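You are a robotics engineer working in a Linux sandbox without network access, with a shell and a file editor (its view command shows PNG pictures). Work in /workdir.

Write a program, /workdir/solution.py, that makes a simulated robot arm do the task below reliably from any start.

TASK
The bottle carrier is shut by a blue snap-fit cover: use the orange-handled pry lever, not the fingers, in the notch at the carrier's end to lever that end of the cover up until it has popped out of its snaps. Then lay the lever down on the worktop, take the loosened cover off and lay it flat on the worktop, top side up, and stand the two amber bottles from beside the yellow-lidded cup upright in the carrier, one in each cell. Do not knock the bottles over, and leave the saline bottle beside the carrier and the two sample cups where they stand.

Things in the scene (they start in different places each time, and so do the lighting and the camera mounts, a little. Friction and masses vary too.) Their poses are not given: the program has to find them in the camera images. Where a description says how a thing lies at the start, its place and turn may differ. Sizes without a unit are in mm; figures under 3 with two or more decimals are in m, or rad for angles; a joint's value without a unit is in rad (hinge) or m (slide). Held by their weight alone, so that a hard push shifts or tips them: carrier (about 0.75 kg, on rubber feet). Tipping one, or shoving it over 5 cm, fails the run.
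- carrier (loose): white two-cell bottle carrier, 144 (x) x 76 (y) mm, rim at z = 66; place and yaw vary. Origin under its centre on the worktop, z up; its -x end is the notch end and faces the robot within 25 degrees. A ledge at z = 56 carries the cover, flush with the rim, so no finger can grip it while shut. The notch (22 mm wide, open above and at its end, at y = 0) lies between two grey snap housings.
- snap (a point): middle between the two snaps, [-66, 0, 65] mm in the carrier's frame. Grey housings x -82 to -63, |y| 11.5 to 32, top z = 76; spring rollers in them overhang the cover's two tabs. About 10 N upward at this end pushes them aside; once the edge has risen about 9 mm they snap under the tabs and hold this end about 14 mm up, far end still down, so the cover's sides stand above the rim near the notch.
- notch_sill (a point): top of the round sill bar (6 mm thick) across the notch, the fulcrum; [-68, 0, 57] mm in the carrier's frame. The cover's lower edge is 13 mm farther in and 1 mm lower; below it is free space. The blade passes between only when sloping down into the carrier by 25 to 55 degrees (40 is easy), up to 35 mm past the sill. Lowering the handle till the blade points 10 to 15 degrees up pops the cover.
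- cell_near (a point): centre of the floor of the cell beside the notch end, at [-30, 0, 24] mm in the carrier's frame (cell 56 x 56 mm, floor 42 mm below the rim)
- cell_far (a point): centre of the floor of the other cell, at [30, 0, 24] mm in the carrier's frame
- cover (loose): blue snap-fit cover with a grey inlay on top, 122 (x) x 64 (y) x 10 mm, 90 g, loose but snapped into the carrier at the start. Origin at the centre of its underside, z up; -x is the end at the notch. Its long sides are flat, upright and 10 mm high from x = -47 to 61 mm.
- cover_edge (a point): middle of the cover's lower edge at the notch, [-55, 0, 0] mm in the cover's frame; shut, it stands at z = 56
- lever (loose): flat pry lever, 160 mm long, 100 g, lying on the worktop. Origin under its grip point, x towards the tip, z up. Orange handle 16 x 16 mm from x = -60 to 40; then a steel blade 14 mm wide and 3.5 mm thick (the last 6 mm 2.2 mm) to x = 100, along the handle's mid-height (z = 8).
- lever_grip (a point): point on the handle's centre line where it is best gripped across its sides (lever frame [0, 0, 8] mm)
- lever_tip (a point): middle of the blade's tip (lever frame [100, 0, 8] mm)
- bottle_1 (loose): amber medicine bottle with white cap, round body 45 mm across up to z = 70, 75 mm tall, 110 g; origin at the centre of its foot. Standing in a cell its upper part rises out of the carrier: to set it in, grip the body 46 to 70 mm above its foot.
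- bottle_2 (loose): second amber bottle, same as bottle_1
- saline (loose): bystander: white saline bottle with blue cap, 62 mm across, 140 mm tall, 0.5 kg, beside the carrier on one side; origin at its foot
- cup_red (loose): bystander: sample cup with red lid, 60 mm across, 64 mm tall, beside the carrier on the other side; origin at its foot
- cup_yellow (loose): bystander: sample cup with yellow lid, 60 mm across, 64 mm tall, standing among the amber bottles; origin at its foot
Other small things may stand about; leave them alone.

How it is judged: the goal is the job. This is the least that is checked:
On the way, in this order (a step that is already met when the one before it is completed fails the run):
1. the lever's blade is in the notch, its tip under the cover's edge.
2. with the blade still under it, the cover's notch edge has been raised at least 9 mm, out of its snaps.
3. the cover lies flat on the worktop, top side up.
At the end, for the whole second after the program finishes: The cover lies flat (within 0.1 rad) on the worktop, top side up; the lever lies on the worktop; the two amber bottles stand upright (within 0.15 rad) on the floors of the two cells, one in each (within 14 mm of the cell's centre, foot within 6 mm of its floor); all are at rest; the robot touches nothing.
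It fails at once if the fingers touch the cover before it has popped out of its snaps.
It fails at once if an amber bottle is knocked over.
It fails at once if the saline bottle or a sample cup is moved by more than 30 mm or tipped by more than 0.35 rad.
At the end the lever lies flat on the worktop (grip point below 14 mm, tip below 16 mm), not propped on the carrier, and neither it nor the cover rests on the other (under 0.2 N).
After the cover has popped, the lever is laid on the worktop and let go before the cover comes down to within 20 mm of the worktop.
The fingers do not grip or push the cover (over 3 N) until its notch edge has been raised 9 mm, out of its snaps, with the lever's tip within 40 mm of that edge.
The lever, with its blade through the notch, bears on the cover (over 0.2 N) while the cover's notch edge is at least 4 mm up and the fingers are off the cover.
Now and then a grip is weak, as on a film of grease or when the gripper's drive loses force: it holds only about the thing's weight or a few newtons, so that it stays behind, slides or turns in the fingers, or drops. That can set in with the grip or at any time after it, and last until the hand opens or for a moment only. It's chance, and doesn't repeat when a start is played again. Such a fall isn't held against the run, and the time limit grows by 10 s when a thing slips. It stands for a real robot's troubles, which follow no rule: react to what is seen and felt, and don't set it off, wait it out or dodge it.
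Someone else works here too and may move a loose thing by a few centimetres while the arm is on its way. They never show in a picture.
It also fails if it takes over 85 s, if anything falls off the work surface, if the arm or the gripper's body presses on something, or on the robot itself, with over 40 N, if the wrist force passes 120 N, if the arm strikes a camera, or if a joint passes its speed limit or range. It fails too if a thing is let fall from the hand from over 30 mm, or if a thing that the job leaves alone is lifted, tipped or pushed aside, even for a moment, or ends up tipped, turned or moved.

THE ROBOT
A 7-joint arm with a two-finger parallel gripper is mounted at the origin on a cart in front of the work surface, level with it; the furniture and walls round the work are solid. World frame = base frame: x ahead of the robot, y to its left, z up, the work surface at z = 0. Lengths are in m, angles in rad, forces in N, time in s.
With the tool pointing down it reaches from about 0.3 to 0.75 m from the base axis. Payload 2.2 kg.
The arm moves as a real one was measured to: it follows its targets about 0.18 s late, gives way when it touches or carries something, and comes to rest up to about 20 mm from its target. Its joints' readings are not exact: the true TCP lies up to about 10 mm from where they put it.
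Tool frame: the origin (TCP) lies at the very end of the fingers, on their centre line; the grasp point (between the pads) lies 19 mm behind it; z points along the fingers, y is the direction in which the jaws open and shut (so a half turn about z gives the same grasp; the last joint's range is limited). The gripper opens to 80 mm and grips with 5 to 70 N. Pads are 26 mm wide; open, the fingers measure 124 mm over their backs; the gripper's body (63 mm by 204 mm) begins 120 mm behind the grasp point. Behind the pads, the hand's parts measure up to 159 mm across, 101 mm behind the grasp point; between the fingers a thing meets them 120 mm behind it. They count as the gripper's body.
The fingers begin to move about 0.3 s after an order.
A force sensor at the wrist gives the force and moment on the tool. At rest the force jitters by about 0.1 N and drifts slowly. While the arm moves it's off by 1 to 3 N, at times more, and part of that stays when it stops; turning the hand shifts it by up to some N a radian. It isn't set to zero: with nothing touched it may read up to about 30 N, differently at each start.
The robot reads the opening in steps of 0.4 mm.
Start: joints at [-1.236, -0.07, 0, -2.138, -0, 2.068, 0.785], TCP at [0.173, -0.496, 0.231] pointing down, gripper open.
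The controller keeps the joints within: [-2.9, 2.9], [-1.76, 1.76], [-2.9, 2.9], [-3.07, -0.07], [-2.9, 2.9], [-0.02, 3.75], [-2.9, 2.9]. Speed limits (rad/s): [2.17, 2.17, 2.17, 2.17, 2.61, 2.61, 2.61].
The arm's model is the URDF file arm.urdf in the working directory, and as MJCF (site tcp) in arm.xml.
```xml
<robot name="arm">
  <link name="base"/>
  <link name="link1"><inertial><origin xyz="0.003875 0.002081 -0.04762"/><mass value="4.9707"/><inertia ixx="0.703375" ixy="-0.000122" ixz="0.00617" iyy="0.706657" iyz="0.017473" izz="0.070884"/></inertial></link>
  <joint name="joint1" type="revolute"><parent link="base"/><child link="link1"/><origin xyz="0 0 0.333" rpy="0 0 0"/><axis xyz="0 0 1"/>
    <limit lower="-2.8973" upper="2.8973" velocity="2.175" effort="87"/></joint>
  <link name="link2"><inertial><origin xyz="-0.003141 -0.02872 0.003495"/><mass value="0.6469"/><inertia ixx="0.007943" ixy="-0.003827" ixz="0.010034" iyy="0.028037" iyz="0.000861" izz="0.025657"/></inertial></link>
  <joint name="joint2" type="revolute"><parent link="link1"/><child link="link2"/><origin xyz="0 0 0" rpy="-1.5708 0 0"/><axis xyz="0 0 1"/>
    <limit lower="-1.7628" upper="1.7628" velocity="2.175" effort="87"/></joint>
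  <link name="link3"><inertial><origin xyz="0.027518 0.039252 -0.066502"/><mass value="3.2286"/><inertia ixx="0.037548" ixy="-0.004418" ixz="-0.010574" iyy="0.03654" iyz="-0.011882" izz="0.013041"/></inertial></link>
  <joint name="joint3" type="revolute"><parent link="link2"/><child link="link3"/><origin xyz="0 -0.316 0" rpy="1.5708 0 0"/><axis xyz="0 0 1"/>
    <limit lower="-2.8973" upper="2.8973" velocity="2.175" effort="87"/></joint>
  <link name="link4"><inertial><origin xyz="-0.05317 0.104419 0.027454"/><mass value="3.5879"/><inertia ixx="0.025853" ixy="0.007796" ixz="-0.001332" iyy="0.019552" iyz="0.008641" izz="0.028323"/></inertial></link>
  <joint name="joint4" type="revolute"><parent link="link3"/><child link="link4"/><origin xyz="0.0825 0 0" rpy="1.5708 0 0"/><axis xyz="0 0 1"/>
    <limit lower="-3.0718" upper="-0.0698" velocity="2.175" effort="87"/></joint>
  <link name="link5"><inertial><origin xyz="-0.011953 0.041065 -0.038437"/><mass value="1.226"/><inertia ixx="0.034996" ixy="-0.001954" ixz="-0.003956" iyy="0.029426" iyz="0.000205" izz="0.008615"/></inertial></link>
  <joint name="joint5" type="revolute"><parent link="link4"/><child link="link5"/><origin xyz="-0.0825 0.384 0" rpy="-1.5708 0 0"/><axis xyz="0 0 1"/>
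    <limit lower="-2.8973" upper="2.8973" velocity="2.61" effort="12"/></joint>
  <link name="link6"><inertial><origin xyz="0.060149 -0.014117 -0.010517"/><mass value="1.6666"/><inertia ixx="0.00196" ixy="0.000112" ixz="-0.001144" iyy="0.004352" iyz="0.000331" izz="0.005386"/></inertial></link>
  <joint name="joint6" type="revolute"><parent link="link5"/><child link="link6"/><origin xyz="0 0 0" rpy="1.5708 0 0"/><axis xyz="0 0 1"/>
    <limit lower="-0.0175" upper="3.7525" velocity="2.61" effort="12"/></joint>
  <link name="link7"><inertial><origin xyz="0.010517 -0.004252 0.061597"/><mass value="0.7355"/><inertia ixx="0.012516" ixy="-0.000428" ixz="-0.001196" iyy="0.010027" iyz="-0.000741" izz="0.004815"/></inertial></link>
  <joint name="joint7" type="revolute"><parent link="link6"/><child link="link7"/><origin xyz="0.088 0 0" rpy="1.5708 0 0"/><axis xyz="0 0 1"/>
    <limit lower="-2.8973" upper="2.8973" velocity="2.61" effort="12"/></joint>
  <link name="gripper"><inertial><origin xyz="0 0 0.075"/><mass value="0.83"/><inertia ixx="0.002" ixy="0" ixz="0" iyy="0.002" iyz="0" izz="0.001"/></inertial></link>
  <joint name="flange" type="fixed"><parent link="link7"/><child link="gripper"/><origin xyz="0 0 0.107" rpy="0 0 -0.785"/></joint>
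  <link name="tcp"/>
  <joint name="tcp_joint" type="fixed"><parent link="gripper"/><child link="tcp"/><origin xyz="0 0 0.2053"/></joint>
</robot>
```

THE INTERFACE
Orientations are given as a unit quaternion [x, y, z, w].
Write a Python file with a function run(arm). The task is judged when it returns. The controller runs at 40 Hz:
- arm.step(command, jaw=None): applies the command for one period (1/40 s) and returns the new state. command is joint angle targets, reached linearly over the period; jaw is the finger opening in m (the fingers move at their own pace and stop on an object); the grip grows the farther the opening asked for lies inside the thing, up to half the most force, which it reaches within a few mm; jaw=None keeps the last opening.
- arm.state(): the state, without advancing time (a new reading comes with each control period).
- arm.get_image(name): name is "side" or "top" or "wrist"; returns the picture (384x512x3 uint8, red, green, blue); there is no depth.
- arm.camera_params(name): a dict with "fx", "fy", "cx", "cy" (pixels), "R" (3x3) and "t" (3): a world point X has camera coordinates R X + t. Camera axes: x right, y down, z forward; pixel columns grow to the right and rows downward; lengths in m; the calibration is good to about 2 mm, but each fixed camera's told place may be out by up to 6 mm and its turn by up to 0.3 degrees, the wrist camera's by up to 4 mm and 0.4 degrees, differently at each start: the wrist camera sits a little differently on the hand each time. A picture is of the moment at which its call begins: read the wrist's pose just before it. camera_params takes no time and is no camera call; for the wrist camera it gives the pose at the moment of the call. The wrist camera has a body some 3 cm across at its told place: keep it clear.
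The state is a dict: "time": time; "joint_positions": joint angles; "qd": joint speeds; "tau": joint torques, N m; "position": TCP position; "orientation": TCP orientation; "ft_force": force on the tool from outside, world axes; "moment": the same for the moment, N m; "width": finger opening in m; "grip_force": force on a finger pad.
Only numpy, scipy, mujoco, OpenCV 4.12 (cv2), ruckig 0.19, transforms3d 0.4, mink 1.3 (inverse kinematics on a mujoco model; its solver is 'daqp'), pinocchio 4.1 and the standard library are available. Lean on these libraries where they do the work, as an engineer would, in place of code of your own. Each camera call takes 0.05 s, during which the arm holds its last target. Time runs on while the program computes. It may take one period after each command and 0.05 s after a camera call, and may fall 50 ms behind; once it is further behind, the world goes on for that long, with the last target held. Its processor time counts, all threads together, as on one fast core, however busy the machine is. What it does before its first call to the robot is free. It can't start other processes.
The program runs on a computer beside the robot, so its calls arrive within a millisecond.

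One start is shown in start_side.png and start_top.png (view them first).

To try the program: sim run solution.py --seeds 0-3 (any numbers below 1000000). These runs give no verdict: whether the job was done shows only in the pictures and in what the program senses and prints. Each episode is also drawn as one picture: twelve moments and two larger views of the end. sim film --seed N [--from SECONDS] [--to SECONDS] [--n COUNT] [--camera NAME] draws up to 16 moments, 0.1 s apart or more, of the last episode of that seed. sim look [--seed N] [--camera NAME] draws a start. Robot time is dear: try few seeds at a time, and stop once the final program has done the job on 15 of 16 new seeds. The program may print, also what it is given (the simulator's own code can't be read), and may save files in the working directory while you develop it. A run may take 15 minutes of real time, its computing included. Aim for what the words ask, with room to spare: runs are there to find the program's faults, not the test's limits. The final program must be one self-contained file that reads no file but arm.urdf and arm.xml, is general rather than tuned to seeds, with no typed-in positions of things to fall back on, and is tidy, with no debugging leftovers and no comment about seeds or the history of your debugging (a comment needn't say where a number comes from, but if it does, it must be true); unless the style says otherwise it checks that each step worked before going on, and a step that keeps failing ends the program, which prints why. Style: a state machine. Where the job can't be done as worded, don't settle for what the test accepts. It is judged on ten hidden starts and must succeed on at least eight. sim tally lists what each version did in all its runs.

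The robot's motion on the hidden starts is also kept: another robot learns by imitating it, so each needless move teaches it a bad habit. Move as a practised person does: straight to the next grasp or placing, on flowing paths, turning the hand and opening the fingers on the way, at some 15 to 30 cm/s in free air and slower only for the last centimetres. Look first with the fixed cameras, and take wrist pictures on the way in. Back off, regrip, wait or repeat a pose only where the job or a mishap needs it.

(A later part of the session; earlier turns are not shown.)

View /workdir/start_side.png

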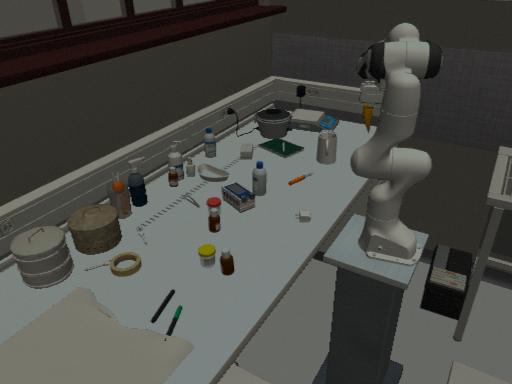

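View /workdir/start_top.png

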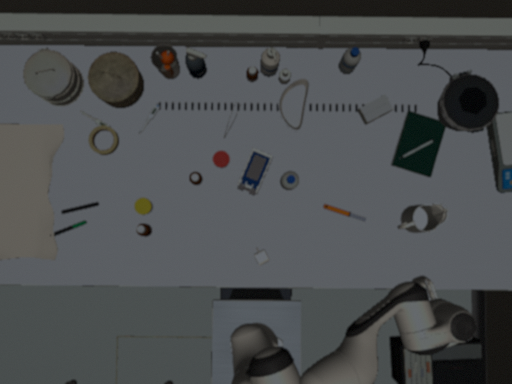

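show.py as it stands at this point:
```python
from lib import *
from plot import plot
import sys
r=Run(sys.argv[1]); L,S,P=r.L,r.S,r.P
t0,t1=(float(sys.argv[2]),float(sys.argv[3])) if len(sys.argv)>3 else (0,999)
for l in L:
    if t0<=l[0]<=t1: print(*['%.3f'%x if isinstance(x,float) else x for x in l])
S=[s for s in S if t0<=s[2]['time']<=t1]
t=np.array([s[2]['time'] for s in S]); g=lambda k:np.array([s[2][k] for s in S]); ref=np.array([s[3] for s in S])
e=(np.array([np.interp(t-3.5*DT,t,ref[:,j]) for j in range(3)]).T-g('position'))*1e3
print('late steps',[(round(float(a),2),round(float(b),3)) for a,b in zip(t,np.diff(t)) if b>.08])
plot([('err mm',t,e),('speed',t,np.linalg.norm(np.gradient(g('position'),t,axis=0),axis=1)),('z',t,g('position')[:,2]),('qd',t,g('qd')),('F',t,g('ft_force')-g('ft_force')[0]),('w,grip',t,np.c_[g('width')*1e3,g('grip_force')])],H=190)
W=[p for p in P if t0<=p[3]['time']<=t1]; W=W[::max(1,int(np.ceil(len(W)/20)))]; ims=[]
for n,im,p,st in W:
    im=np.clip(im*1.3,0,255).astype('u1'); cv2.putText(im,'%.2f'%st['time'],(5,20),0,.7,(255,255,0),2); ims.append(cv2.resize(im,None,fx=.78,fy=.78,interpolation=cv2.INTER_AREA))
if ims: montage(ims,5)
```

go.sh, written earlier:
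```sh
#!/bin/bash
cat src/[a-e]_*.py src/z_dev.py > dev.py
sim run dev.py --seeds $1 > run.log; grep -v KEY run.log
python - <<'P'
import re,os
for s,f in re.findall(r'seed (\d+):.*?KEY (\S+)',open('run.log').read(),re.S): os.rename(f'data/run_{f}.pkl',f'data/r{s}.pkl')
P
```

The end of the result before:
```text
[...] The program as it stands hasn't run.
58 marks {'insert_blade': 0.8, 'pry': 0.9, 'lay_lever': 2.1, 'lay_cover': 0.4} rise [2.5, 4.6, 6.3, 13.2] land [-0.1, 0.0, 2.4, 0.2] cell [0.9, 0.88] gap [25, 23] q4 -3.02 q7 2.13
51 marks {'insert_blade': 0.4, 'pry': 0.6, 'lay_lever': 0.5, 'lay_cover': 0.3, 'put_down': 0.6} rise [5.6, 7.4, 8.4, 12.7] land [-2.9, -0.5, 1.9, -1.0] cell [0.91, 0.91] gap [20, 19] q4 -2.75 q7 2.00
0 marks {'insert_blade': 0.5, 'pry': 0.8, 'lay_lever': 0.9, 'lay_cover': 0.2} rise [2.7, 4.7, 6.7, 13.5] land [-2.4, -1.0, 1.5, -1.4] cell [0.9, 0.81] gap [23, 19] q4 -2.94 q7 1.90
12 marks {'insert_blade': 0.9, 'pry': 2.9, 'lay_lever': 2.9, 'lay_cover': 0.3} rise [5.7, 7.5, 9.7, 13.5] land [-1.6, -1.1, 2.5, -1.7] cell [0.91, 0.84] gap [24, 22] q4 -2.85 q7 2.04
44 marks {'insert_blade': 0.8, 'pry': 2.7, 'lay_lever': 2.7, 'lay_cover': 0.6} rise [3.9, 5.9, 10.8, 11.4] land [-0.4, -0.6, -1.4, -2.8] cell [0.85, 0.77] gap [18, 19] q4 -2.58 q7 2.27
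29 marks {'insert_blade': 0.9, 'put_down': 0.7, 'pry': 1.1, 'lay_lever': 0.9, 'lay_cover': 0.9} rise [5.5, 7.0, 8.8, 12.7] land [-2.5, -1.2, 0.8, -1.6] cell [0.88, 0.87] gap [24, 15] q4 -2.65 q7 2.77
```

```bash
cd /workdir; python show.py 44 0 5.5; cp pics/p.png pics/p2.png; cp pics/m.png pics/m2.png; python show.py 58 6.5 13 | grep -v held
```

View /workdir/pics/p2.png

View /workdir/pics/p.png

View /workdir/pics/m.png

```text
0.000 state survey
0.225 state take_lever
0.567 locate orange 0.000 0.000 [ 0.5927 -0.3203  0.      1.0306 -0.      0.    ]
0.817 locate orange 0.000 0.000 [ 0.5927 -0.3203  0.      1.0306 -0.      0.    ]
1.067 locate orange 0.623 0.759 [ 0.5703 -0.3366  0.      1.0305 -0.      0.    ]
1.317 locate orange 0.688 0.897 [ 0.5742 -0.3355  0.      1.0382 -0.      0.    ]
1.567 locate orange 0.524 1.000 [ 0.5782 -0.3341  0.      1.0354 -0.      0.    ]
1.817 locate orange 0.843 1.000 [ 0.5817 -0.3328  0.      1.0415 -0.      0.    ]
2.067 locate orange 1.000 1.000 [ 0.5838 -0.3356 -0.0096  1.047  -0.      0.    ]
2.217 locate orange 0.958 0.843 [ 0.585  -0.336  -0.0146  1.0425 -0.      0.    ]
2.367 locate orange 0.697 1.000 [ 0.5848 -0.3371 -0.0131  1.0428 -0.      0.    ]
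2.617 locate orange 0.872 0.914 [ 0.5835 -0.3373 -0.0148  1.0289 -0.      0.    ]
2.867 locate orange 0.901 0.886 [ 0.583  -0.3362 -0.0122  1.0266 -0.      0.    ]
2.967 grip stopped 0.044 10.653 [-0.0131  0.0024 -0.0115 -0.0171  0.0008  0.0016]
2.967 state find_again
3.267 locate orange 0.944 0.914 [ 0.5829 -0.3362  0.0002  1.026  -0.      0.    ]
3.267 state take_lever
3.992 grip arrived 0.014 34.780 [-0.0122  0.0001 -0.0018 -0.0004 -0.0005 -0.0011]
3.992 state insert_blade
4.067 held False 0.000 [-0.0124  0.0001 -0.0015  0.0007  0.0003 -0.0011]
4.067 locate blue 0.000 0.000 [ 0.6309  0.0634  0.      0.3759 -0.      0.    ]
4.317 held False 0.091 [-0.0124  0.0001 -0.0015  0.0007  0.0003 -0.0011]
4.317 locate blue 0.000 0.000 [ 0.6309  0.0634  0.      0.3759 -0.      0.    ]
4.567 held False 0.028 [-0.0124  0.0001 -0.0015  0.0007  0.0003 -0.0011]
4.567 locate blue 0.000 0.000 [ 0.6309  0.0634  0.      0.3759 -0.      0.    ]
4.817 held False 0.071 [-0.0124  0.0001 -0.0015  0.0007  0.0003 -0.0011]
4.817 locate blue 0.000 0.000 [ 0.6309  0.0634  0.      0.3759 -0.      0.    ]
5.067 held False 0.062 [-0.0124  0.0001 -0.0015  0.0007  0.0003 -0.0011]
5.067 locate blue 0.000 0.000 [ 0.6309  0.0634  0.      0.3759 -0.      0.    ]
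5.317 held False 0.142 [-0.0124  0.0001 -0.0015  0.0007  0.0003 -0.0011]
5.317 locate blue 0.097 0.101 [ 0.6247  0.0439 -0.0001  0.3703 -0.      0.    ]
late steps [(0.17, 0.167)]
6.533 locate blue 0.593 0.900 [ 0.486  -0.0603 -0.0007 -0.228  -0.      0.    ]
6.783 locate blue 0.573 0.900 [ 0.4861 -0.0601 -0.0007 -0.2267 -0.      0.    ]
7.158 notch arrived (np.float64(0.732989306602968), np.float64(0.03115052924332165))
7.158 state pry
7.233 rise 0.955 [ 0.4859 -0.0599  0.0553 -0.2215 -0.0003  0.    ] -0.037
7.483 rise 0.955 [ 0.4859 -0.0598  0.0553 -0.2226  0.0001  0.    ] 0.013
7.733 rise 0.953 [ 0.4866 -0.0593  0.0554 -0.2228  0.0016  0.    ] 0.183
7.983 rise 1.000 [ 0.4868 -0.0581  0.0556 -0.2218  0.004   0.    ] 0.463
8.233 rise 1.000 [ 0.4872 -0.0569  0.0558 -0.221   0.0083  0.    ] 0.962
8.483 rise 1.000 [ 0.4881 -0.0558  0.0567 -0.2178  0.0219  0.    ] 2.540
8.733 rise 1.000 [ 0.4883 -0.0541  0.0577 -0.2194  0.0393 -0.    ] 4.552
8.983 rise 1.000 [ 0.4884 -0.0528  0.0587 -0.2187  0.0543  0.    ] 6.301
9.583 rise 1.000 [ 0.4883 -0.0499  0.0623 -0.2226  0.1141 -0.0002] 13.203
9.583 state lay_lever
11.783 landed stopped -0.000 [-2.8195 -1.089   5.5857]
12.233 locate orange 0.779 1.000 [ 0.3717  0.0641 -0.0005 -0.2201  0.0029 -0.0007]
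12.233 state take_cover
12.558 locate blue 0.251 0.625 [ 0.4893 -0.0513  0.0625 -0.2617  0.114  -0.0046]
12.808 locate blue 0.525 0.900 [ 0.4899 -0.0511  0.0654 -0.2507  0.114  -0.0034]
late steps []
```

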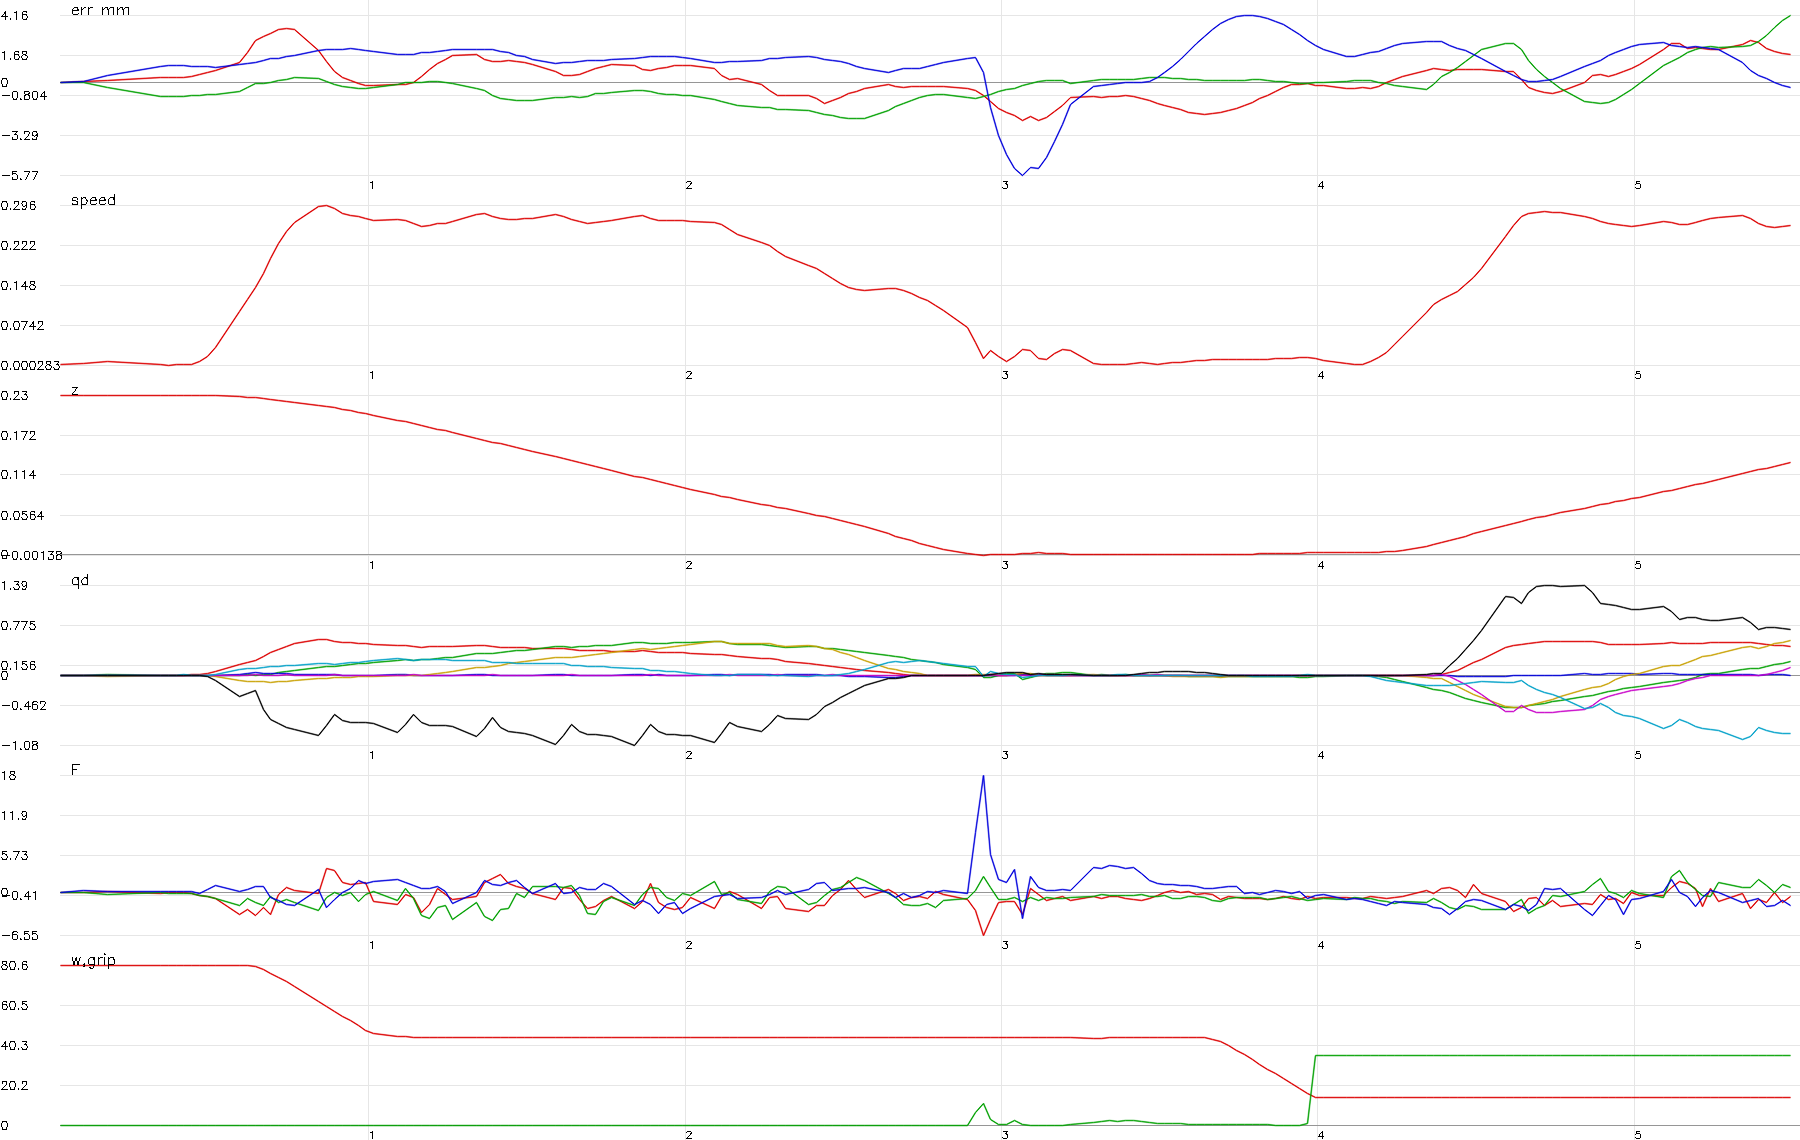

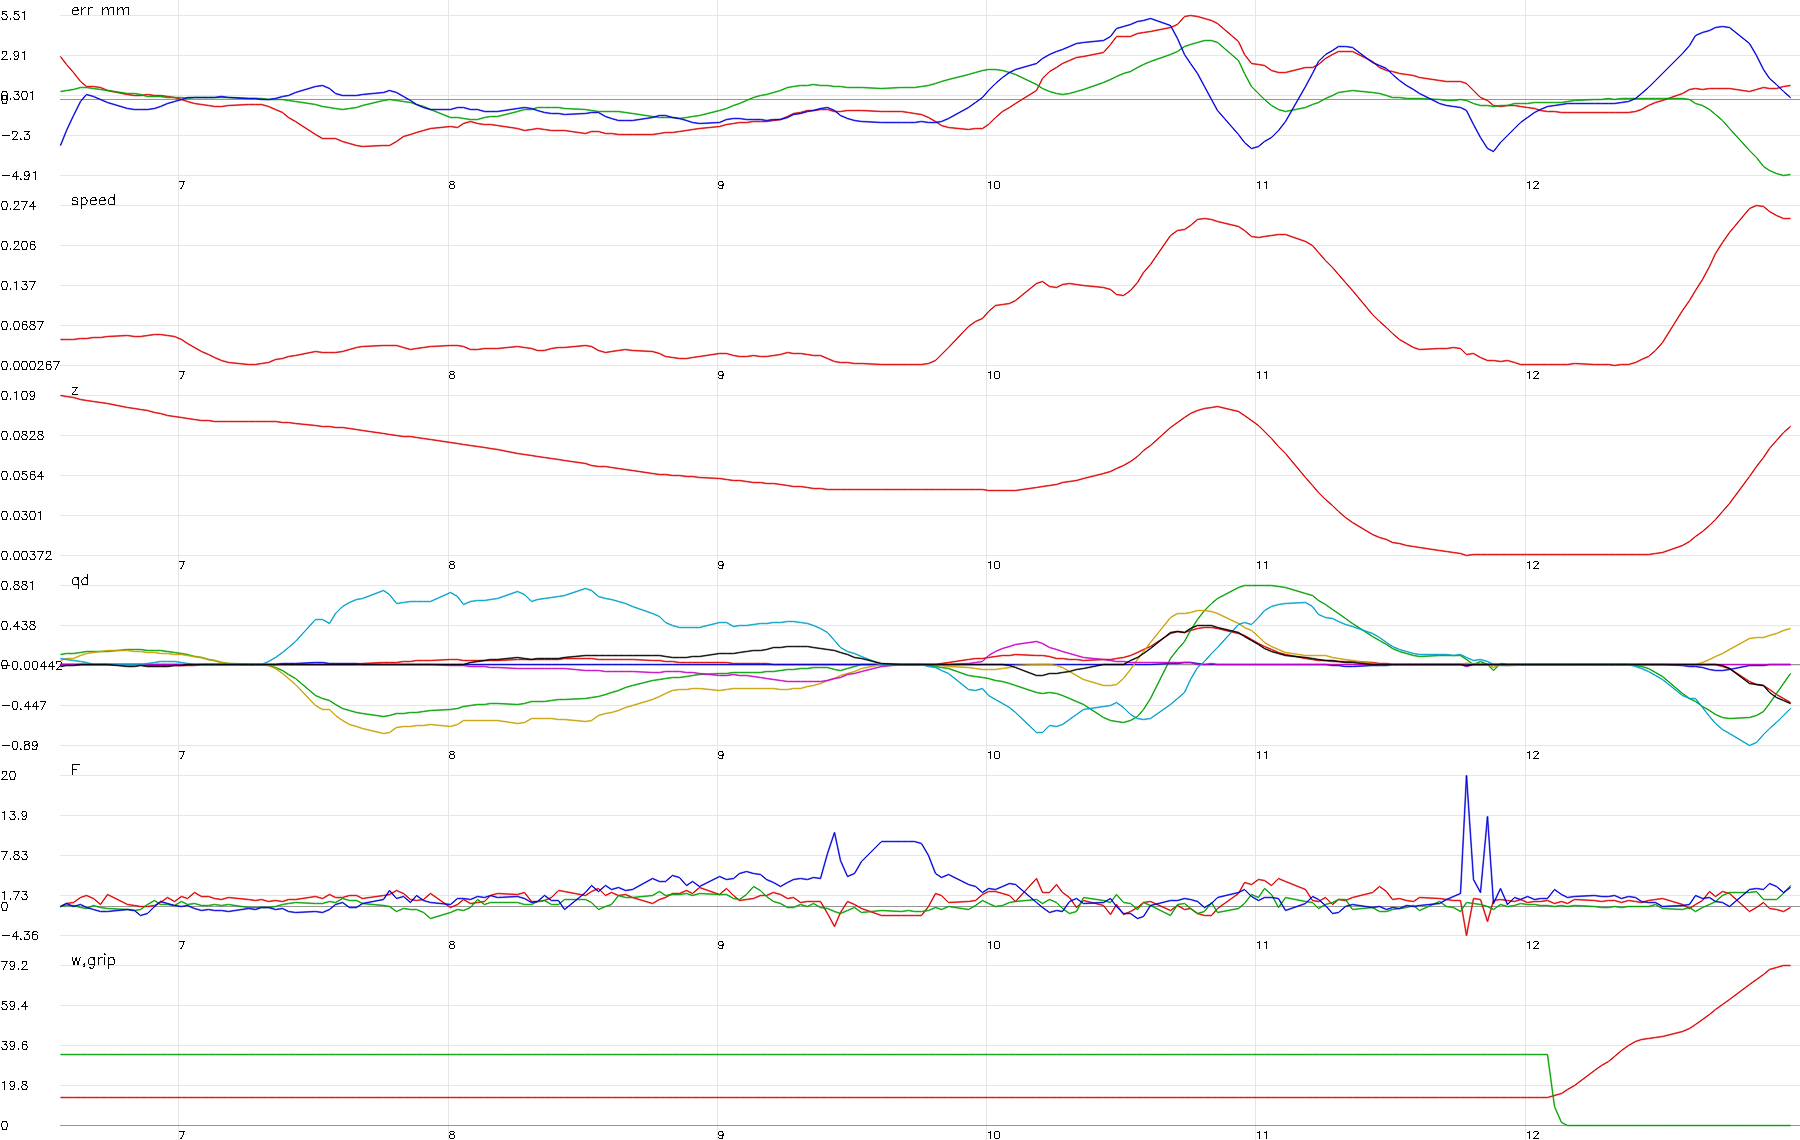

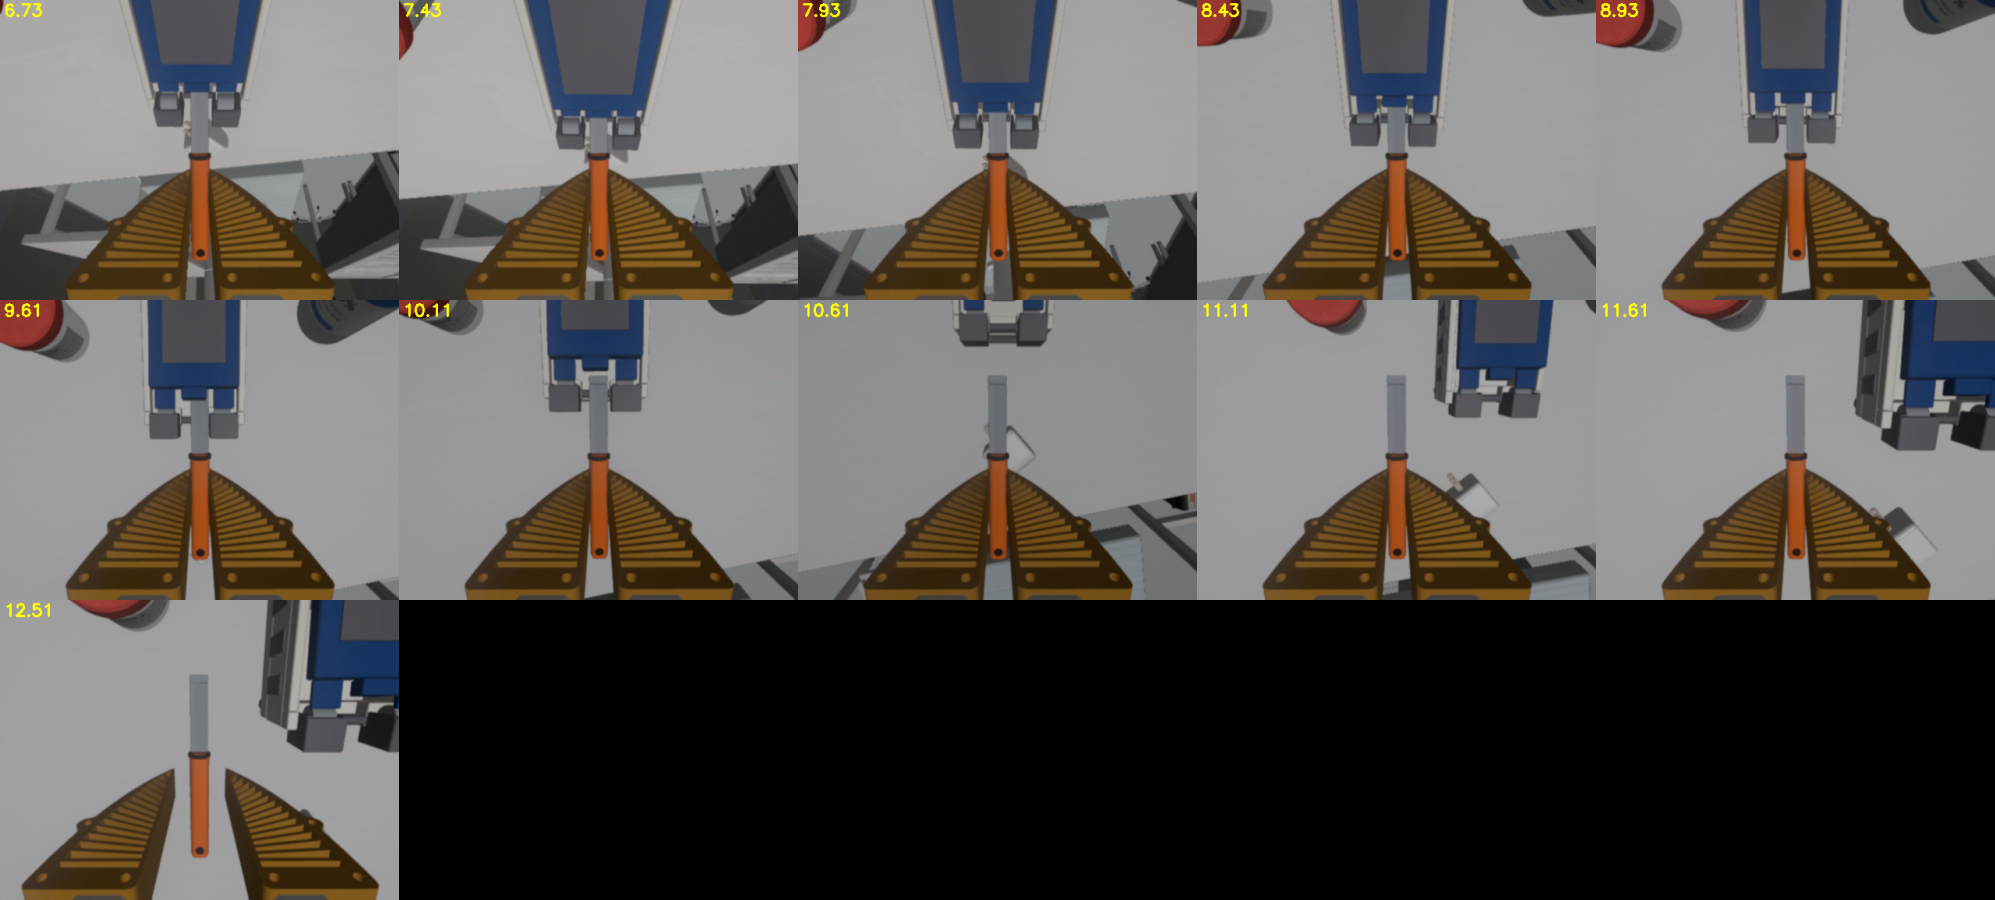

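```bash
cd /workdir && cat src/a_head.py src/b_vision.py
```

```bash
cd /workdir && cat src/c_motion.py src/d_plan.py src/z_dev.py go.sh ed.py
```

```bash
cd /workdir && sed -n 1,380p src/e_job.py
```

```bash
cd /workdir && sed -n 381,900p src/e_job.py
```

```text
"""Pry the cover off a bottle carrier, lay lever and cover down, and load two bottles.

The fixed cameras give a first map of the worktop. Each grasp and placing is then refined
with wrist pictures taken on the way in, which also cancels the errors of the joint readings.
The job itself is the state machine in class Job.

A hand pose is the vector [x, y, z, yaw, pitch, roll, joint 3]: with zero angles the fingers
point down and the wrist camera is on the +x side; joint 3 swings the elbow sideways.
"""
from collections import Counter, deque
from copy import copy
from dataclasses import dataclass

import cv2
import mink
import mujoco
import numpy as np
from scipy.spatial.transform import Rotation

cv2.setNumThreads(1)

DT = 1 / 40
MM = 1e-3


# ---------------------------------------------------------------- frames

HAND_DOWN = np.diag([1.0, -1.0, -1.0, 1.0])


def frame(x=0.0, y=0.0, z=0.0, yaw=0.0, pitch=0.0, roll=0.0):
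    """4x4 transform; a positive pitch points the x axis downward."""
    T = np.eye(4)
    T[:3, :3] = Rotation.from_euler("ZYX", [yaw, pitch, roll]).as_matrix()
    T[:3, 3] = x, y, z
    return T


def coords(T):
    """The arguments of frame() that give T."""
    yaw, roll = np.arctan2(T[1, 0], T[0, 0]), np.arctan2(T[2, 1], T[2, 2])
    return np.array([*T[:3, 3], yaw, -np.arcsin(np.clip(T[2, 0], -1, 1)), roll])


def inv(T):
    return np.linalg.inv(T)


def transform(T, points):
    return np.asarray(points) @ T[:3, :3].T + T[:3, 3]


def wrap(angle):
    return (angle + np.pi) % (2 * np.pi) - np.pi


def azimuth(p):
    return np.arctan2(p[1], p[0])


def norm(v):
    return float(np.linalg.norm(v))


# ---------------------------------------------------------------- pictures

HSV_RANGES = {
    "blue": [((100, 75, 25), (122, 255, 255))],
    "orange": [((6, 110, 62), (21, 255, 255))],
    "amber": [((4, 60, 8), (19, 255, 125))],
    "red": [((0, 105, 55), (5, 255, 255)), ((174, 105, 55), (180, 255, 255))],
    "yellow": [((23, 125, 55), (34, 255, 255))],
}


class View:
    """A picture, its camera and the hand's frame at that moment; `hidden` marks covered pixels."""

    def __init__(self, image, calibration, hand=None):
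        self.hand = hand
        self.rgb = image.astype(np.float32)
        self.hsv = cv2.cvtColor(cv2.blur(image, (2, 2), anchor=(0, 0)), cv2.COLOR_RGB2HSV)
        self.intrinsic = np.array([[calibration["fx"], 0, calibration["cx"]],
                                   [0, calibration["fy"], calibration["cy"]], [0, 0, 1]])
        self.extrinsic = np.eye(4)
        self.extrinsic[:3] = np.column_stack([calibration["R"], calibration["t"]])
        self.hidden = np.zeros(image.shape[:2], np.uint8)

    @property
    def eye(self):
        return inv(self.extrinsic)[:3, 3]

    def rays(self, points, T=np.eye(4)):
        """Homogeneous pixel coordinates of points given in the frame T."""
        return transform(self.extrinsic @ T, points) @ self.intrinsic.T

    def project(self, points, T=np.eye(4)):
        rays = self.rays(points, T)
        return rays[..., :2] / np.maximum(rays[..., 2:], 0.01)

    def on_plane(self, pixel, z):
        ray = self.extrinsic[:3, :3].T @ inv(self.intrinsic) @ np.append(pixel, 1)
        return self.eye + ray * (z - self.eye[2]) / ray[2]

    def mask(self, colour):
        if colour == "dark":
            return (self.hsv[..., 2] < 0.72 * np.median(self.hsv[::8, ::8, 2])).astype(np.uint8)
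        return sum(cv2.inRange(self.hsv, *bounds) for bounds in HSV_RANGES[colour]) // 255

    def hide(self, points, T):
        outline = cv2.convexHull(np.round(self.project(points, T)).astype(np.int32))
        cv2.fillConvexPoly(self.hidden, outline, 1)

    def without(self, points, T):
        """A copy in which the outline of these points is hidden too."""
        view = copy(self)
        view.hidden = self.hidden.copy()
        view.hide(points, T)
        return view

    def visible(self, pixels):
        return sample(1 - self.hidden, pixels) > 0


def sample(image, pixels):
    """Image values at a 2-D array of pixels; zero outside the picture."""
    return cv2.remap(image, pixels.astype(np.float32), None, cv2.INTER_LINEAR)


# ---------------------------------------------------------------- shapes of things (mm)

BLUE_INSIDE, WARM_INSIDE, DARK_INSIDE, ANY = (-1, 0, 1), (1, 0, -1), (0, -0.5, -0.5), (0, 0, 0)


def edge(a, b, contrast, count=10):
    """Rows of (point, direction, contrast). Seen from above, the inside is left of a -> b."""
    a, b = np.array(a) * MM, np.array(b) * MM
    return [(*(a + t * (b - a)), *(b - a) / norm(b - a), *contrast)
            for t in (np.arange(count) + 0.5) / count]


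def patch(xs, ys, z):
    return [(x * MM, y * MM, z * MM) for x in xs for y in ys]


def ring(radius, z, count=12):
    angles = np.arange(count) * 2 * np.pi / count
    return [(radius * np.cos(a) * MM, radius * np.sin(a) * MM, z * MM) for a in angles]


@dataclass
class Shape:
    """How a thing looks: points that have its colour, points that do not, and its edges."""
    colour: str
    inside: list
    outside: list
    edges: list


def mirrored(a, b, contrast, count=10):
    """An edge and its mirror image in the plane y = 0."""
    return edge(a, b, contrast, count) + edge((b[0], -b[1], b[2]), (a[0], -a[1], a[2]), contrast, count)


INLAY_ENDS = (edge((-32, -20, 10), (-32, 20, 10), BLUE_INSIDE, 14)
              + edge((52, 20, 10), (52, -20, 10), BLUE_INSIDE, 14))
COVER = Shape(
    "blue",
    patch((-43, -37, -26, -12, 8, 30, 50), (-27, 27), 10) + patch((-43, -37, 56), (-14, 0, 14), 10)
    + patch((-52,), (-21, 21), 4),
    patch((-40, -26, -12, 16, 46), (-38, 38), 10) + patch((-26, -12, 16, 46), (-15, 15), 10)
    + patch((-67, 69), (-20, 20), 10),
    INLAY_ENDS + mirrored((-30, 22, 10), (50, 22, 10), BLUE_INSIDE, 20)
    + mirrored((58, 31.6, 9), (-45, 31.6, 9), BLUE_INSIDE, 16)
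    + mirrored((-50, 28.3, 4), (-55, 28.3, 4), BLUE_INSIDE, 3)
    + mirrored((-55, 13.9, 4), (-50, 13.9, 4), BLUE_INSIDE, 3))

COVER_SEAT = frame(z=0.056)             # the shut cover in the carrier's frame
COVER_HINGE = frame(0.061)              # the cover's far edge, about which it rises
COVER_SPAN = 0.116                      # from that edge to the edge at the notch
COVER_POPPED = COVER_SEAT @ COVER_HINGE @ frame(pitch=0.014 / COVER_SPAN) @ inv(COVER_HINGE)


def covered_carrier_shape(cover):
    """The carrier's snap housings, and the cover at the frame `cover` in the carrier."""
    edges = np.array(COVER.edges)
    edges[:, :3] = transform(cover, edges[:, :3])
    housings = mirrored((-81.8, 30, 76), (-81.8, 13.5, 76), ANY, 6) + mirrored((-73, 31.6, 76), (-81, 31.6, 76), ANY, 4)
    return Shape("blue", list(transform(cover, COVER.inside)), list(transform(cover, COVER.outside)),
                 list(edges) + housings)


SHUT_CARRIER, POPPED_CARRIER = covered_carrier_shape(COVER_SEAT), covered_carrier_shape(COVER_POPPED)

HANDLE_ENDS = (edge((-59.2, 4, 13), (-59.2, -4, 13), WARM_INSIDE, 6)
               + edge((36.4, -4, 18.7), (36.4, 4, 18.7), WARM_INSIDE, 6))
LEVER = Shape(
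    "orange",
    patch(np.linspace(-44, 32, 8), (-3, 3), 15) + patch((-56,), (-4, 4), 14),
    patch(np.linspace(-50, 30, 5), (-17, 17), 8) + patch((-76, -68, 46, 54), (-3, 3), 10),
    HANDLE_ENDS + mirrored((34, 7.7, 8), (-54, 7.7, 8), WARM_INSIDE, 16)
    + mirrored((97, 7.2, 9), (46, 7.2, 9), ANY) + edge((100, -5, 9), (100, 5, 9), ANY, 6))

LIDS = {colour: Shape(colour, ring(25, 64, 16), ring(36, 64, 16), []) for colour in ("red", "yellow")}

BOTTLE_RADIUS, SHOULDER = 22.5, 53
BOTTLE_OUTLINE = ring(24.5, 0) + ring(24.5, 60) + ring(17, 92)


def bottle_shape(eye):
    """A bottle's outline as seen from `eye`, a point in the bottle's frame."""
    towards = azimuth(eye)
    half = np.arccos(min(1.0, BOTTLE_RADIUS * MM / max(norm(eye[:2]), MM)))

    def rim(angle, z):
        return BOTTLE_RADIUS * np.cos(towards + angle), BOTTLE_RADIUS * np.sin(towards + angle), z

    edges = []
    for angle in np.linspace(-np.pi, np.pi, 40, endpoint=False):
        z = 1 if abs(angle) < half else SHOULDER
        if abs(angle) < 2.2:   # beyond this the cap stands in front of the shoulder
            edges += edge(rim(angle - 0.01, z), rim(angle + 0.01, z), DARK_INSIDE, 1)
    if half > 0.9:
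        edges += edge(rim(half, 5), rim(half, SHOULDER - 4), DARK_INSIDE, 6)
        edges += edge(rim(-half, SHOULDER - 4), rim(-half, 5), DARK_INSIDE, 6)
    beside = [np.array(rim(a, SHOULDER)) * (1.3, 1.3, 1) * MM for a in np.linspace(1.6, 4.68, 8)]
    shoulder = [np.array(rim(a, SHOULDER + 5)) * (0.83, 0.83, 1) * MM for a in np.linspace(-2, 2, 14)]
    return Shape("amber", shoulder, beside + ring(9, 88, 8), edges)


# Walls of the open carrier: two ends of the top edge, its height and the wall's depth.
CARRIER_WALLS = [((52, 28), (-52, 28), 56, 32), ((-52, -28), (52, -28), 56, 32),
                 ((58, 33.2), (-52, 33.2), 66, 10), ((-52, -33.2), (58, -33.2), 66, 10),
                 ((-60, 38), (68, 38), 66, 50), ((68, -38), (-60, -38), 66, 50),
                 ((72, 34), (72, -34), 66, 50), ((58, -24), (58, 24), 56, 32),
                 ((1.6, 24), (1.6, -24), 52, 28), ((-1.6, -24), (-1.6, 24), 52, 28),
                 ((-58, 26), (-58, 13), 56, 32), ((-58, -13), (-58, -26), 56, 32)]


def carrier_shape(eye):
    """The open carrier as seen from `eye`, a point in its frame: walls are dark, tops are light."""
    inside = patch((-79, -73), (-27, -16, 16, 27), 76)
    outside = patch((-90,), (-26, -16, 16, 26), 76) + patch((67,), (-24, -8, 8, 24), 66)
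    edges = mirrored((-81.8, 30, 76), (-81.8, 13.5, 76), DARK_INSIDE, 5)
    for a, b, z, depth in CARRIER_WALLS:
        a, b = np.array([*a, z]), np.array([*b, z])
        facing = np.cross((0, 0, 1), b - a) / norm(b - a)
        offset = eye / MM - a
        if depth * (offset @ facing) / offset[2] > 1.1:
            wall = edge(a, b, DARK_INSIDE, round(norm(b - a) / 6))
            edges += wall
            tops = np.array(wall)[::2, :3]
            inside += list(tops - (0, 0, depth / 2 * MM))
            outside += list(tops - 2.5 * MM * facing)
    return Shape("dark", inside, outside, edges)


def fingertip_edges(width):
    """Outline of the fingers near their tips, in the hand frame."""
    y = width / MM / 2
    return (mirrored((-11, y, 0), (11, y, 0), WARM_INSIDE) + mirrored((-13, y, 40), (-13, y, 4), WARM_INSIDE)
            + mirrored((13, y + 1.5, 3), (13, y + 9.8, 20), WARM_INSIDE))


def finger_outline(width, side):
    """Corner points of one finger, a little oversize, in the hand frame."""
    y = width / MM / 2
    return np.array([(x, side * (y + out), z) for x in (-14.5, 14.5)
                     for out, z in ((-1.5, -1), (3, -1), (19, 35), (32, 72), (40, 120), (-1.5, 120))]) * MM


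# ---------------------------------------------------------------- finding things

def search(view, shape, guess, reach, turns=(0.0,)):
    """Match the shape's colours within `reach` of `guess`: (frame, score) per turn, best first."""
    colour = cv2.blur(view.mask(shape.colour).astype(np.float32), (3, 3))
    evidence = (2 * colour - 1) * (1 - view.hidden)
    points = np.array(shape.inside + shape.outside)
    weights = np.concatenate([np.full(len(shape.inside), 0.5 / len(shape.inside)),
                              np.full(len(shape.outside), -0.5 / len(shape.outside))])
    step = max(0.0035, reach / 18)
    ticks = np.arange(-round(reach / step), round(reach / step) + 1) * step
    shifts = np.array([(x, y, 0) for x in ticks for y in ticks if np.hypot(x, y) <= reach + MM])
    moves = (view.rays(shifts) - view.rays(np.zeros(3))).T[..., None].astype(np.float32)
    matches = []
    for turn in turns:
        T = frame(*guess[:3, 3], turn) @ frame(*-guess[:3, 3]) @ guess
        x, y, depth = view.rays(transform(T, points)).T[:, None].astype(np.float32) + moves
        scores = cv2.remap(evidence, x / depth, y / depth, cv2.INTER_LINEAR) @ weights
        peak = (scores > scores.max() - 0.02) & (abs(shifts - shifts[scores.argmax()]) < 0.01).all(axis=1)
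        matches.append((frame(*shifts[peak].mean(axis=0)) @ T, scores.max()))
    return sorted(matches, key=lambda match: -match[1])


def edge_offsets(view, edges, T, reach):
    """For each edge point its pixel, its normal, where the picture shows it, and if it does."""
    pixels = view.project(edges[:, :3], T)
    along = view.project(edges[:, :3] + MM * edges[:, 3:6], T) - pixels
    along /= np.linalg.norm(along, axis=1, keepdims=True) + 1e-9
    normals = np.column_stack([-along[:, 1], along[:, 0]])
    ticks = np.arange(-reach - 1.5, reach + 1.6, 0.5)
    probes = pixels[:, None] + ticks[:, None] * normals[:, None]
    profile = sum(sample(view.rgb, probes + k * along[:, None]) for k in (-1, 0, 1)) / 3
    drop = profile[:, :-4] - profile[:, 4:]
    strength = np.where(edges[:, 6:].any(axis=1)[:, None], np.einsum("nkc,nc->nk", drop, edges[:, 6:]),
                        2 * np.linalg.norm(drop, axis=2))
    rows, peak = np.arange(len(edges)), strength[:, 1:-1].argmax(axis=1) + 1
    before, top, after = (strength[rows, peak + k] for k in (-1, 0, 1))
    fraction = 0.5 * (before - after) / np.minimum(before - 2 * top + after, -1e-6)
    offsets = ticks[peak + 2] + 0.5 * np.clip(fraction, -1, 1)
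    visible = view.visible(probes).all(axis=1)
    return pixels, normals, offsets, visible & (top > 10) & (top >= np.maximum(before, after)), visible


def fit(view, edges, guess, spread, reaches=(7, 4, 2, 2), pivot=(0, 0, 0)):
    """Fit edges to the picture, starting from the frame `guess`.

    `spread` is how far each of the six coordinates may be off, along the thing's own axes
    and turning about its point `pivot`.
    Returns the frame and the share of the visible edge points that were found where they belong.
    """
    edges, spread = np.array(edges), np.array(spread, float)
    edges[:, :3] -= pivot
    guess = guess @ frame(*pivot)
    x = np.zeros(6)
    for reach in reaches:
        T = guess @ frame(*x * spread)
        pixels, normals, offsets, found, visible = edge_offsets(view, edges, T, reach)
        slopes = np.column_stack([
            ((view.project(edges[:, :3], guess @ frame(*(x + 0.01 * unit) * spread)) - pixels)
             * normals).sum(axis=1) / 0.01 for unit in np.eye(6)])
        change = np.zeros(6)
        for scale in (reach, reach / 2, reach / 4, reach / 4):
            weights = found / (1 + ((offsets - slopes @ change) / scale) ** 2) ** 2
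            change = np.linalg.solve(slopes.T * weights @ slopes + np.eye(6),
                                     slopes.T @ (weights * offsets) - x)
        x += change
    share = np.sum(found & (abs(offsets - slopes @ change) < 1)) / max(visible.sum(), 0.3 * len(edges))
    return guess @ frame(*x * spread) @ inv(frame(*pivot)), share


def locate(view, shape, guess, spread, reach=0.056, turns=np.arange(-3, 4) * 0.12, pivot=(0, 0, 0)):
    """Find a thing that is at `guess` or near it: (frame, share of edges found, zero if unsure)."""
    T, share = fit(view, shape.edges, guess, spread, pivot=pivot)
    if share < 0.8 and reach:
        fits = [fit(view, shape.edges, match, spread, pivot=pivot)
                for match, _ in search(view, shape, guess, reach, turns)[:3]]
        T, share = max([(T, share), *fits], key=lambda result: result[1])
    score = search(view, shape, T, 0)[0][1]
    log('locate', shape.colour, score, share, coords(T))
    return T, share if share > 0.65 and score > 0.25 else 0.0


def fit_bottle(view, guess, height_spread, reaches=(7, 4, 2, 2)):
    """Frame of a standing bottle. Its glass leans a little, so the middle of its body is used."""
    middle = (0, 0, 0.03)
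    T, share = fit(view, bottle_shape(view.eye - guess[:3, 3]).edges, guess,
                   (0.02, 0.02, height_spread, 0, 0.05, 0.05), reaches, middle)
    return frame(*transform(T, middle) - middle), share


def blobs(view, mask, z):
    """(position on the plane z, area in mm2, direction) of each patch within the arm's reach."""
    count, labels, stats, centres = cv2.connectedComponentsWithStats(mask)
    for i in np.flatnonzero(stats[1:, 4] >= 12) + 1:
        p = view.on_plane(centres[i], z)
        if p[0] > 0.22 and 0.28 < norm(p[:2]) < 0.8:
            m = cv2.moments((labels == i).astype(np.uint8), True)
            angle = np.arctan2(2 * m["mu11"], m["mu20"] - m["mu02"]) / 2
            axis = view.on_plane(centres[i] + (np.cos(angle), np.sin(angle)), z) - p
            yield p, stats[i, 4] * (norm(axis) / MM) ** 2, azimuth(axis)


def spot_disc(top, colour, z, diameter):
    """Foot of the thing that shows a round top of this colour."""
    def roundness(p):
        inner, outer = (sample(top.mask(colour), top.project(p + np.array([ring(k * diameter, 0)])))
                        for k in (0.3, 0.75))
        return inner.mean() - outer.mean()

    score, p = max(((roundness(p), tuple(p)) for p, _, _ in blobs(top, top.mask(colour), z)),
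                   default=(0, None))
    return frame(*p[:2]) if score > 0.7 else None


def spot_cover(top, z, turns):
    mask = cv2.morphologyEx(top.mask("blue"), cv2.MORPH_CLOSE, np.ones((5, 5)))
    found = [search(top, COVER, frame(*p[:2], z), 0.028, turns)[0]
             for p, area, _ in blobs(top, mask, z + 0.01) if 1400 < area < 10000]
    T, score = max(found, key=lambda match: match[1], default=(None, 0))
    return fit(top, COVER.edges, T, (0.01, 0.01, 0, 0.2, 0, 0), (2, 2))[0] if score > 0.4 else None


def spot_lever(top):
    """The lever's frame: its blade is the streak that prolongs the handle."""
    def streak(T):
        lines = sample(top.rgb, top.project([patch(np.arange(48, 96, 4), [y], 9) for y in (-16, 0, 16)], T))
        contrast = np.minimum(*(np.linalg.norm(lines[1] - lines[k], axis=1) for k in (0, 2)))
        return np.percentile(contrast, 30)

    found = []
    for p, area, direction in blobs(top, top.mask("orange"), 0.012):
        if 700 < area < 3000:
            T = max((frame(*p[:2], 0, yaw) @ frame(0.011) for yaw in (direction, direction + np.pi)), key=streak)
            found.append((T, search(top, LEVER, T, 0)[0][1]))
    T, score = max(found, key=lambda match: match[1], default=(None, 0))
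    return T if score > 0.5 else None


def spot_bottles(top):
    """Frames of the upright amber bottles: dark, warm-coloured rings."""
    warm = cv2.blur(top.rgb[..., 0] - top.rgb[..., 2], (2, 2)) > 3
    mask = cv2.morphologyEx(top.mask("dark") * warm, cv2.MORPH_CLOSE, np.ones((6, 6)))
    bottles = []
    for p, area, _ in blobs(top, mask, 0.015):
        if 400 < area < 3500:
            T, share = fit_bottle(top, frame(*p[:2]), 0, (4, 3, 2, 2))
            if share > 0.7 and all(norm(T[:3, 3] - other[:3, 3]) > 0.04 for other in bottles):
                bottles.append(T)
    return bottles


def bare_worktop(view, near):
    """Mask of the smooth, connected surface that surrounds the world points `near`."""
    smooth = cv2.GaussianBlur(view.rgb, (0, 0), 1.0)
    slope = np.hypot(cv2.Sobel(smooth, -1, 1, 0), cv2.Sobel(smooth, -1, 0, 1)).mean(axis=2) / 8
    even = (slope < 0.012 * smooth.mean(axis=2)).astype(np.uint8)
    _, labels = cv2.connectedComponents(cv2.morphologyEx(even, cv2.MORPH_OPEN, np.ones((3, 3))), connectivity=4)
    pixels = view.project(np.array(near)[:, None] + np.array(ring(110, 0)))
    votes = cv2.remap(labels.astype(np.float32), pixels.astype(np.float32), None, cv2.INTER_NEAREST)
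    surface = labels == np.bincount(votes[votes > 0].astype(int)).argmax()
    return cv2.dilate(surface.astype(np.uint8), np.ones((3, 3)))


def map_clutter(top, side, known):
    """All else on the worktop as upright cylinders (x, y, radius, height), carved from two views."""
    cell, levels = 0.01, np.arange(0, 0.2, 0.01)
    grid = np.stack(np.meshgrid(np.arange(0.18, 0.86, cell), np.arange(-0.72, 0.72, cell), [0.0],
                                indexing="ij"), axis=-1)[:, :, 0]
    near = known[:, :3] * (1, 1, 0)
    masks = [1 - bare_worktop(view, near) for view in (top, side)]
    taken = sample(masks[0], top.project(grid)) > 0
    for x, y, radius, height in known:
        lean = (np.array([x, y]) - top.eye[:2]) * height / (top.eye[2] - height)
        for k in (0, 0.5, 1):
            taken &= np.linalg.norm(grid[..., :2] - (x, y) - k * lean, axis=2) > radius + 0.02
    columns = grid[taken][:, None] + levels[:, None] * (0, 0, 1)
    solid = np.logical_and(*(sample(m, view.project(columns)) > 0 for m, view in zip(masks, (top, side))))
    labels = cv2.connectedComponents(taken.astype(np.uint8))[1][taken]
    standing = np.cumprod(solid, axis=1).sum(axis=1) * cell
    tallest = np.array([standing[labels == i].max(initial=0) for i in range(labels.max() + 1)])
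    heights = (solid * levels * (levels < tallest[labels, None])).max(axis=1)
    return np.column_stack([grid[taken][:, :2], np.full(len(heights), cell / 2), heights])
```

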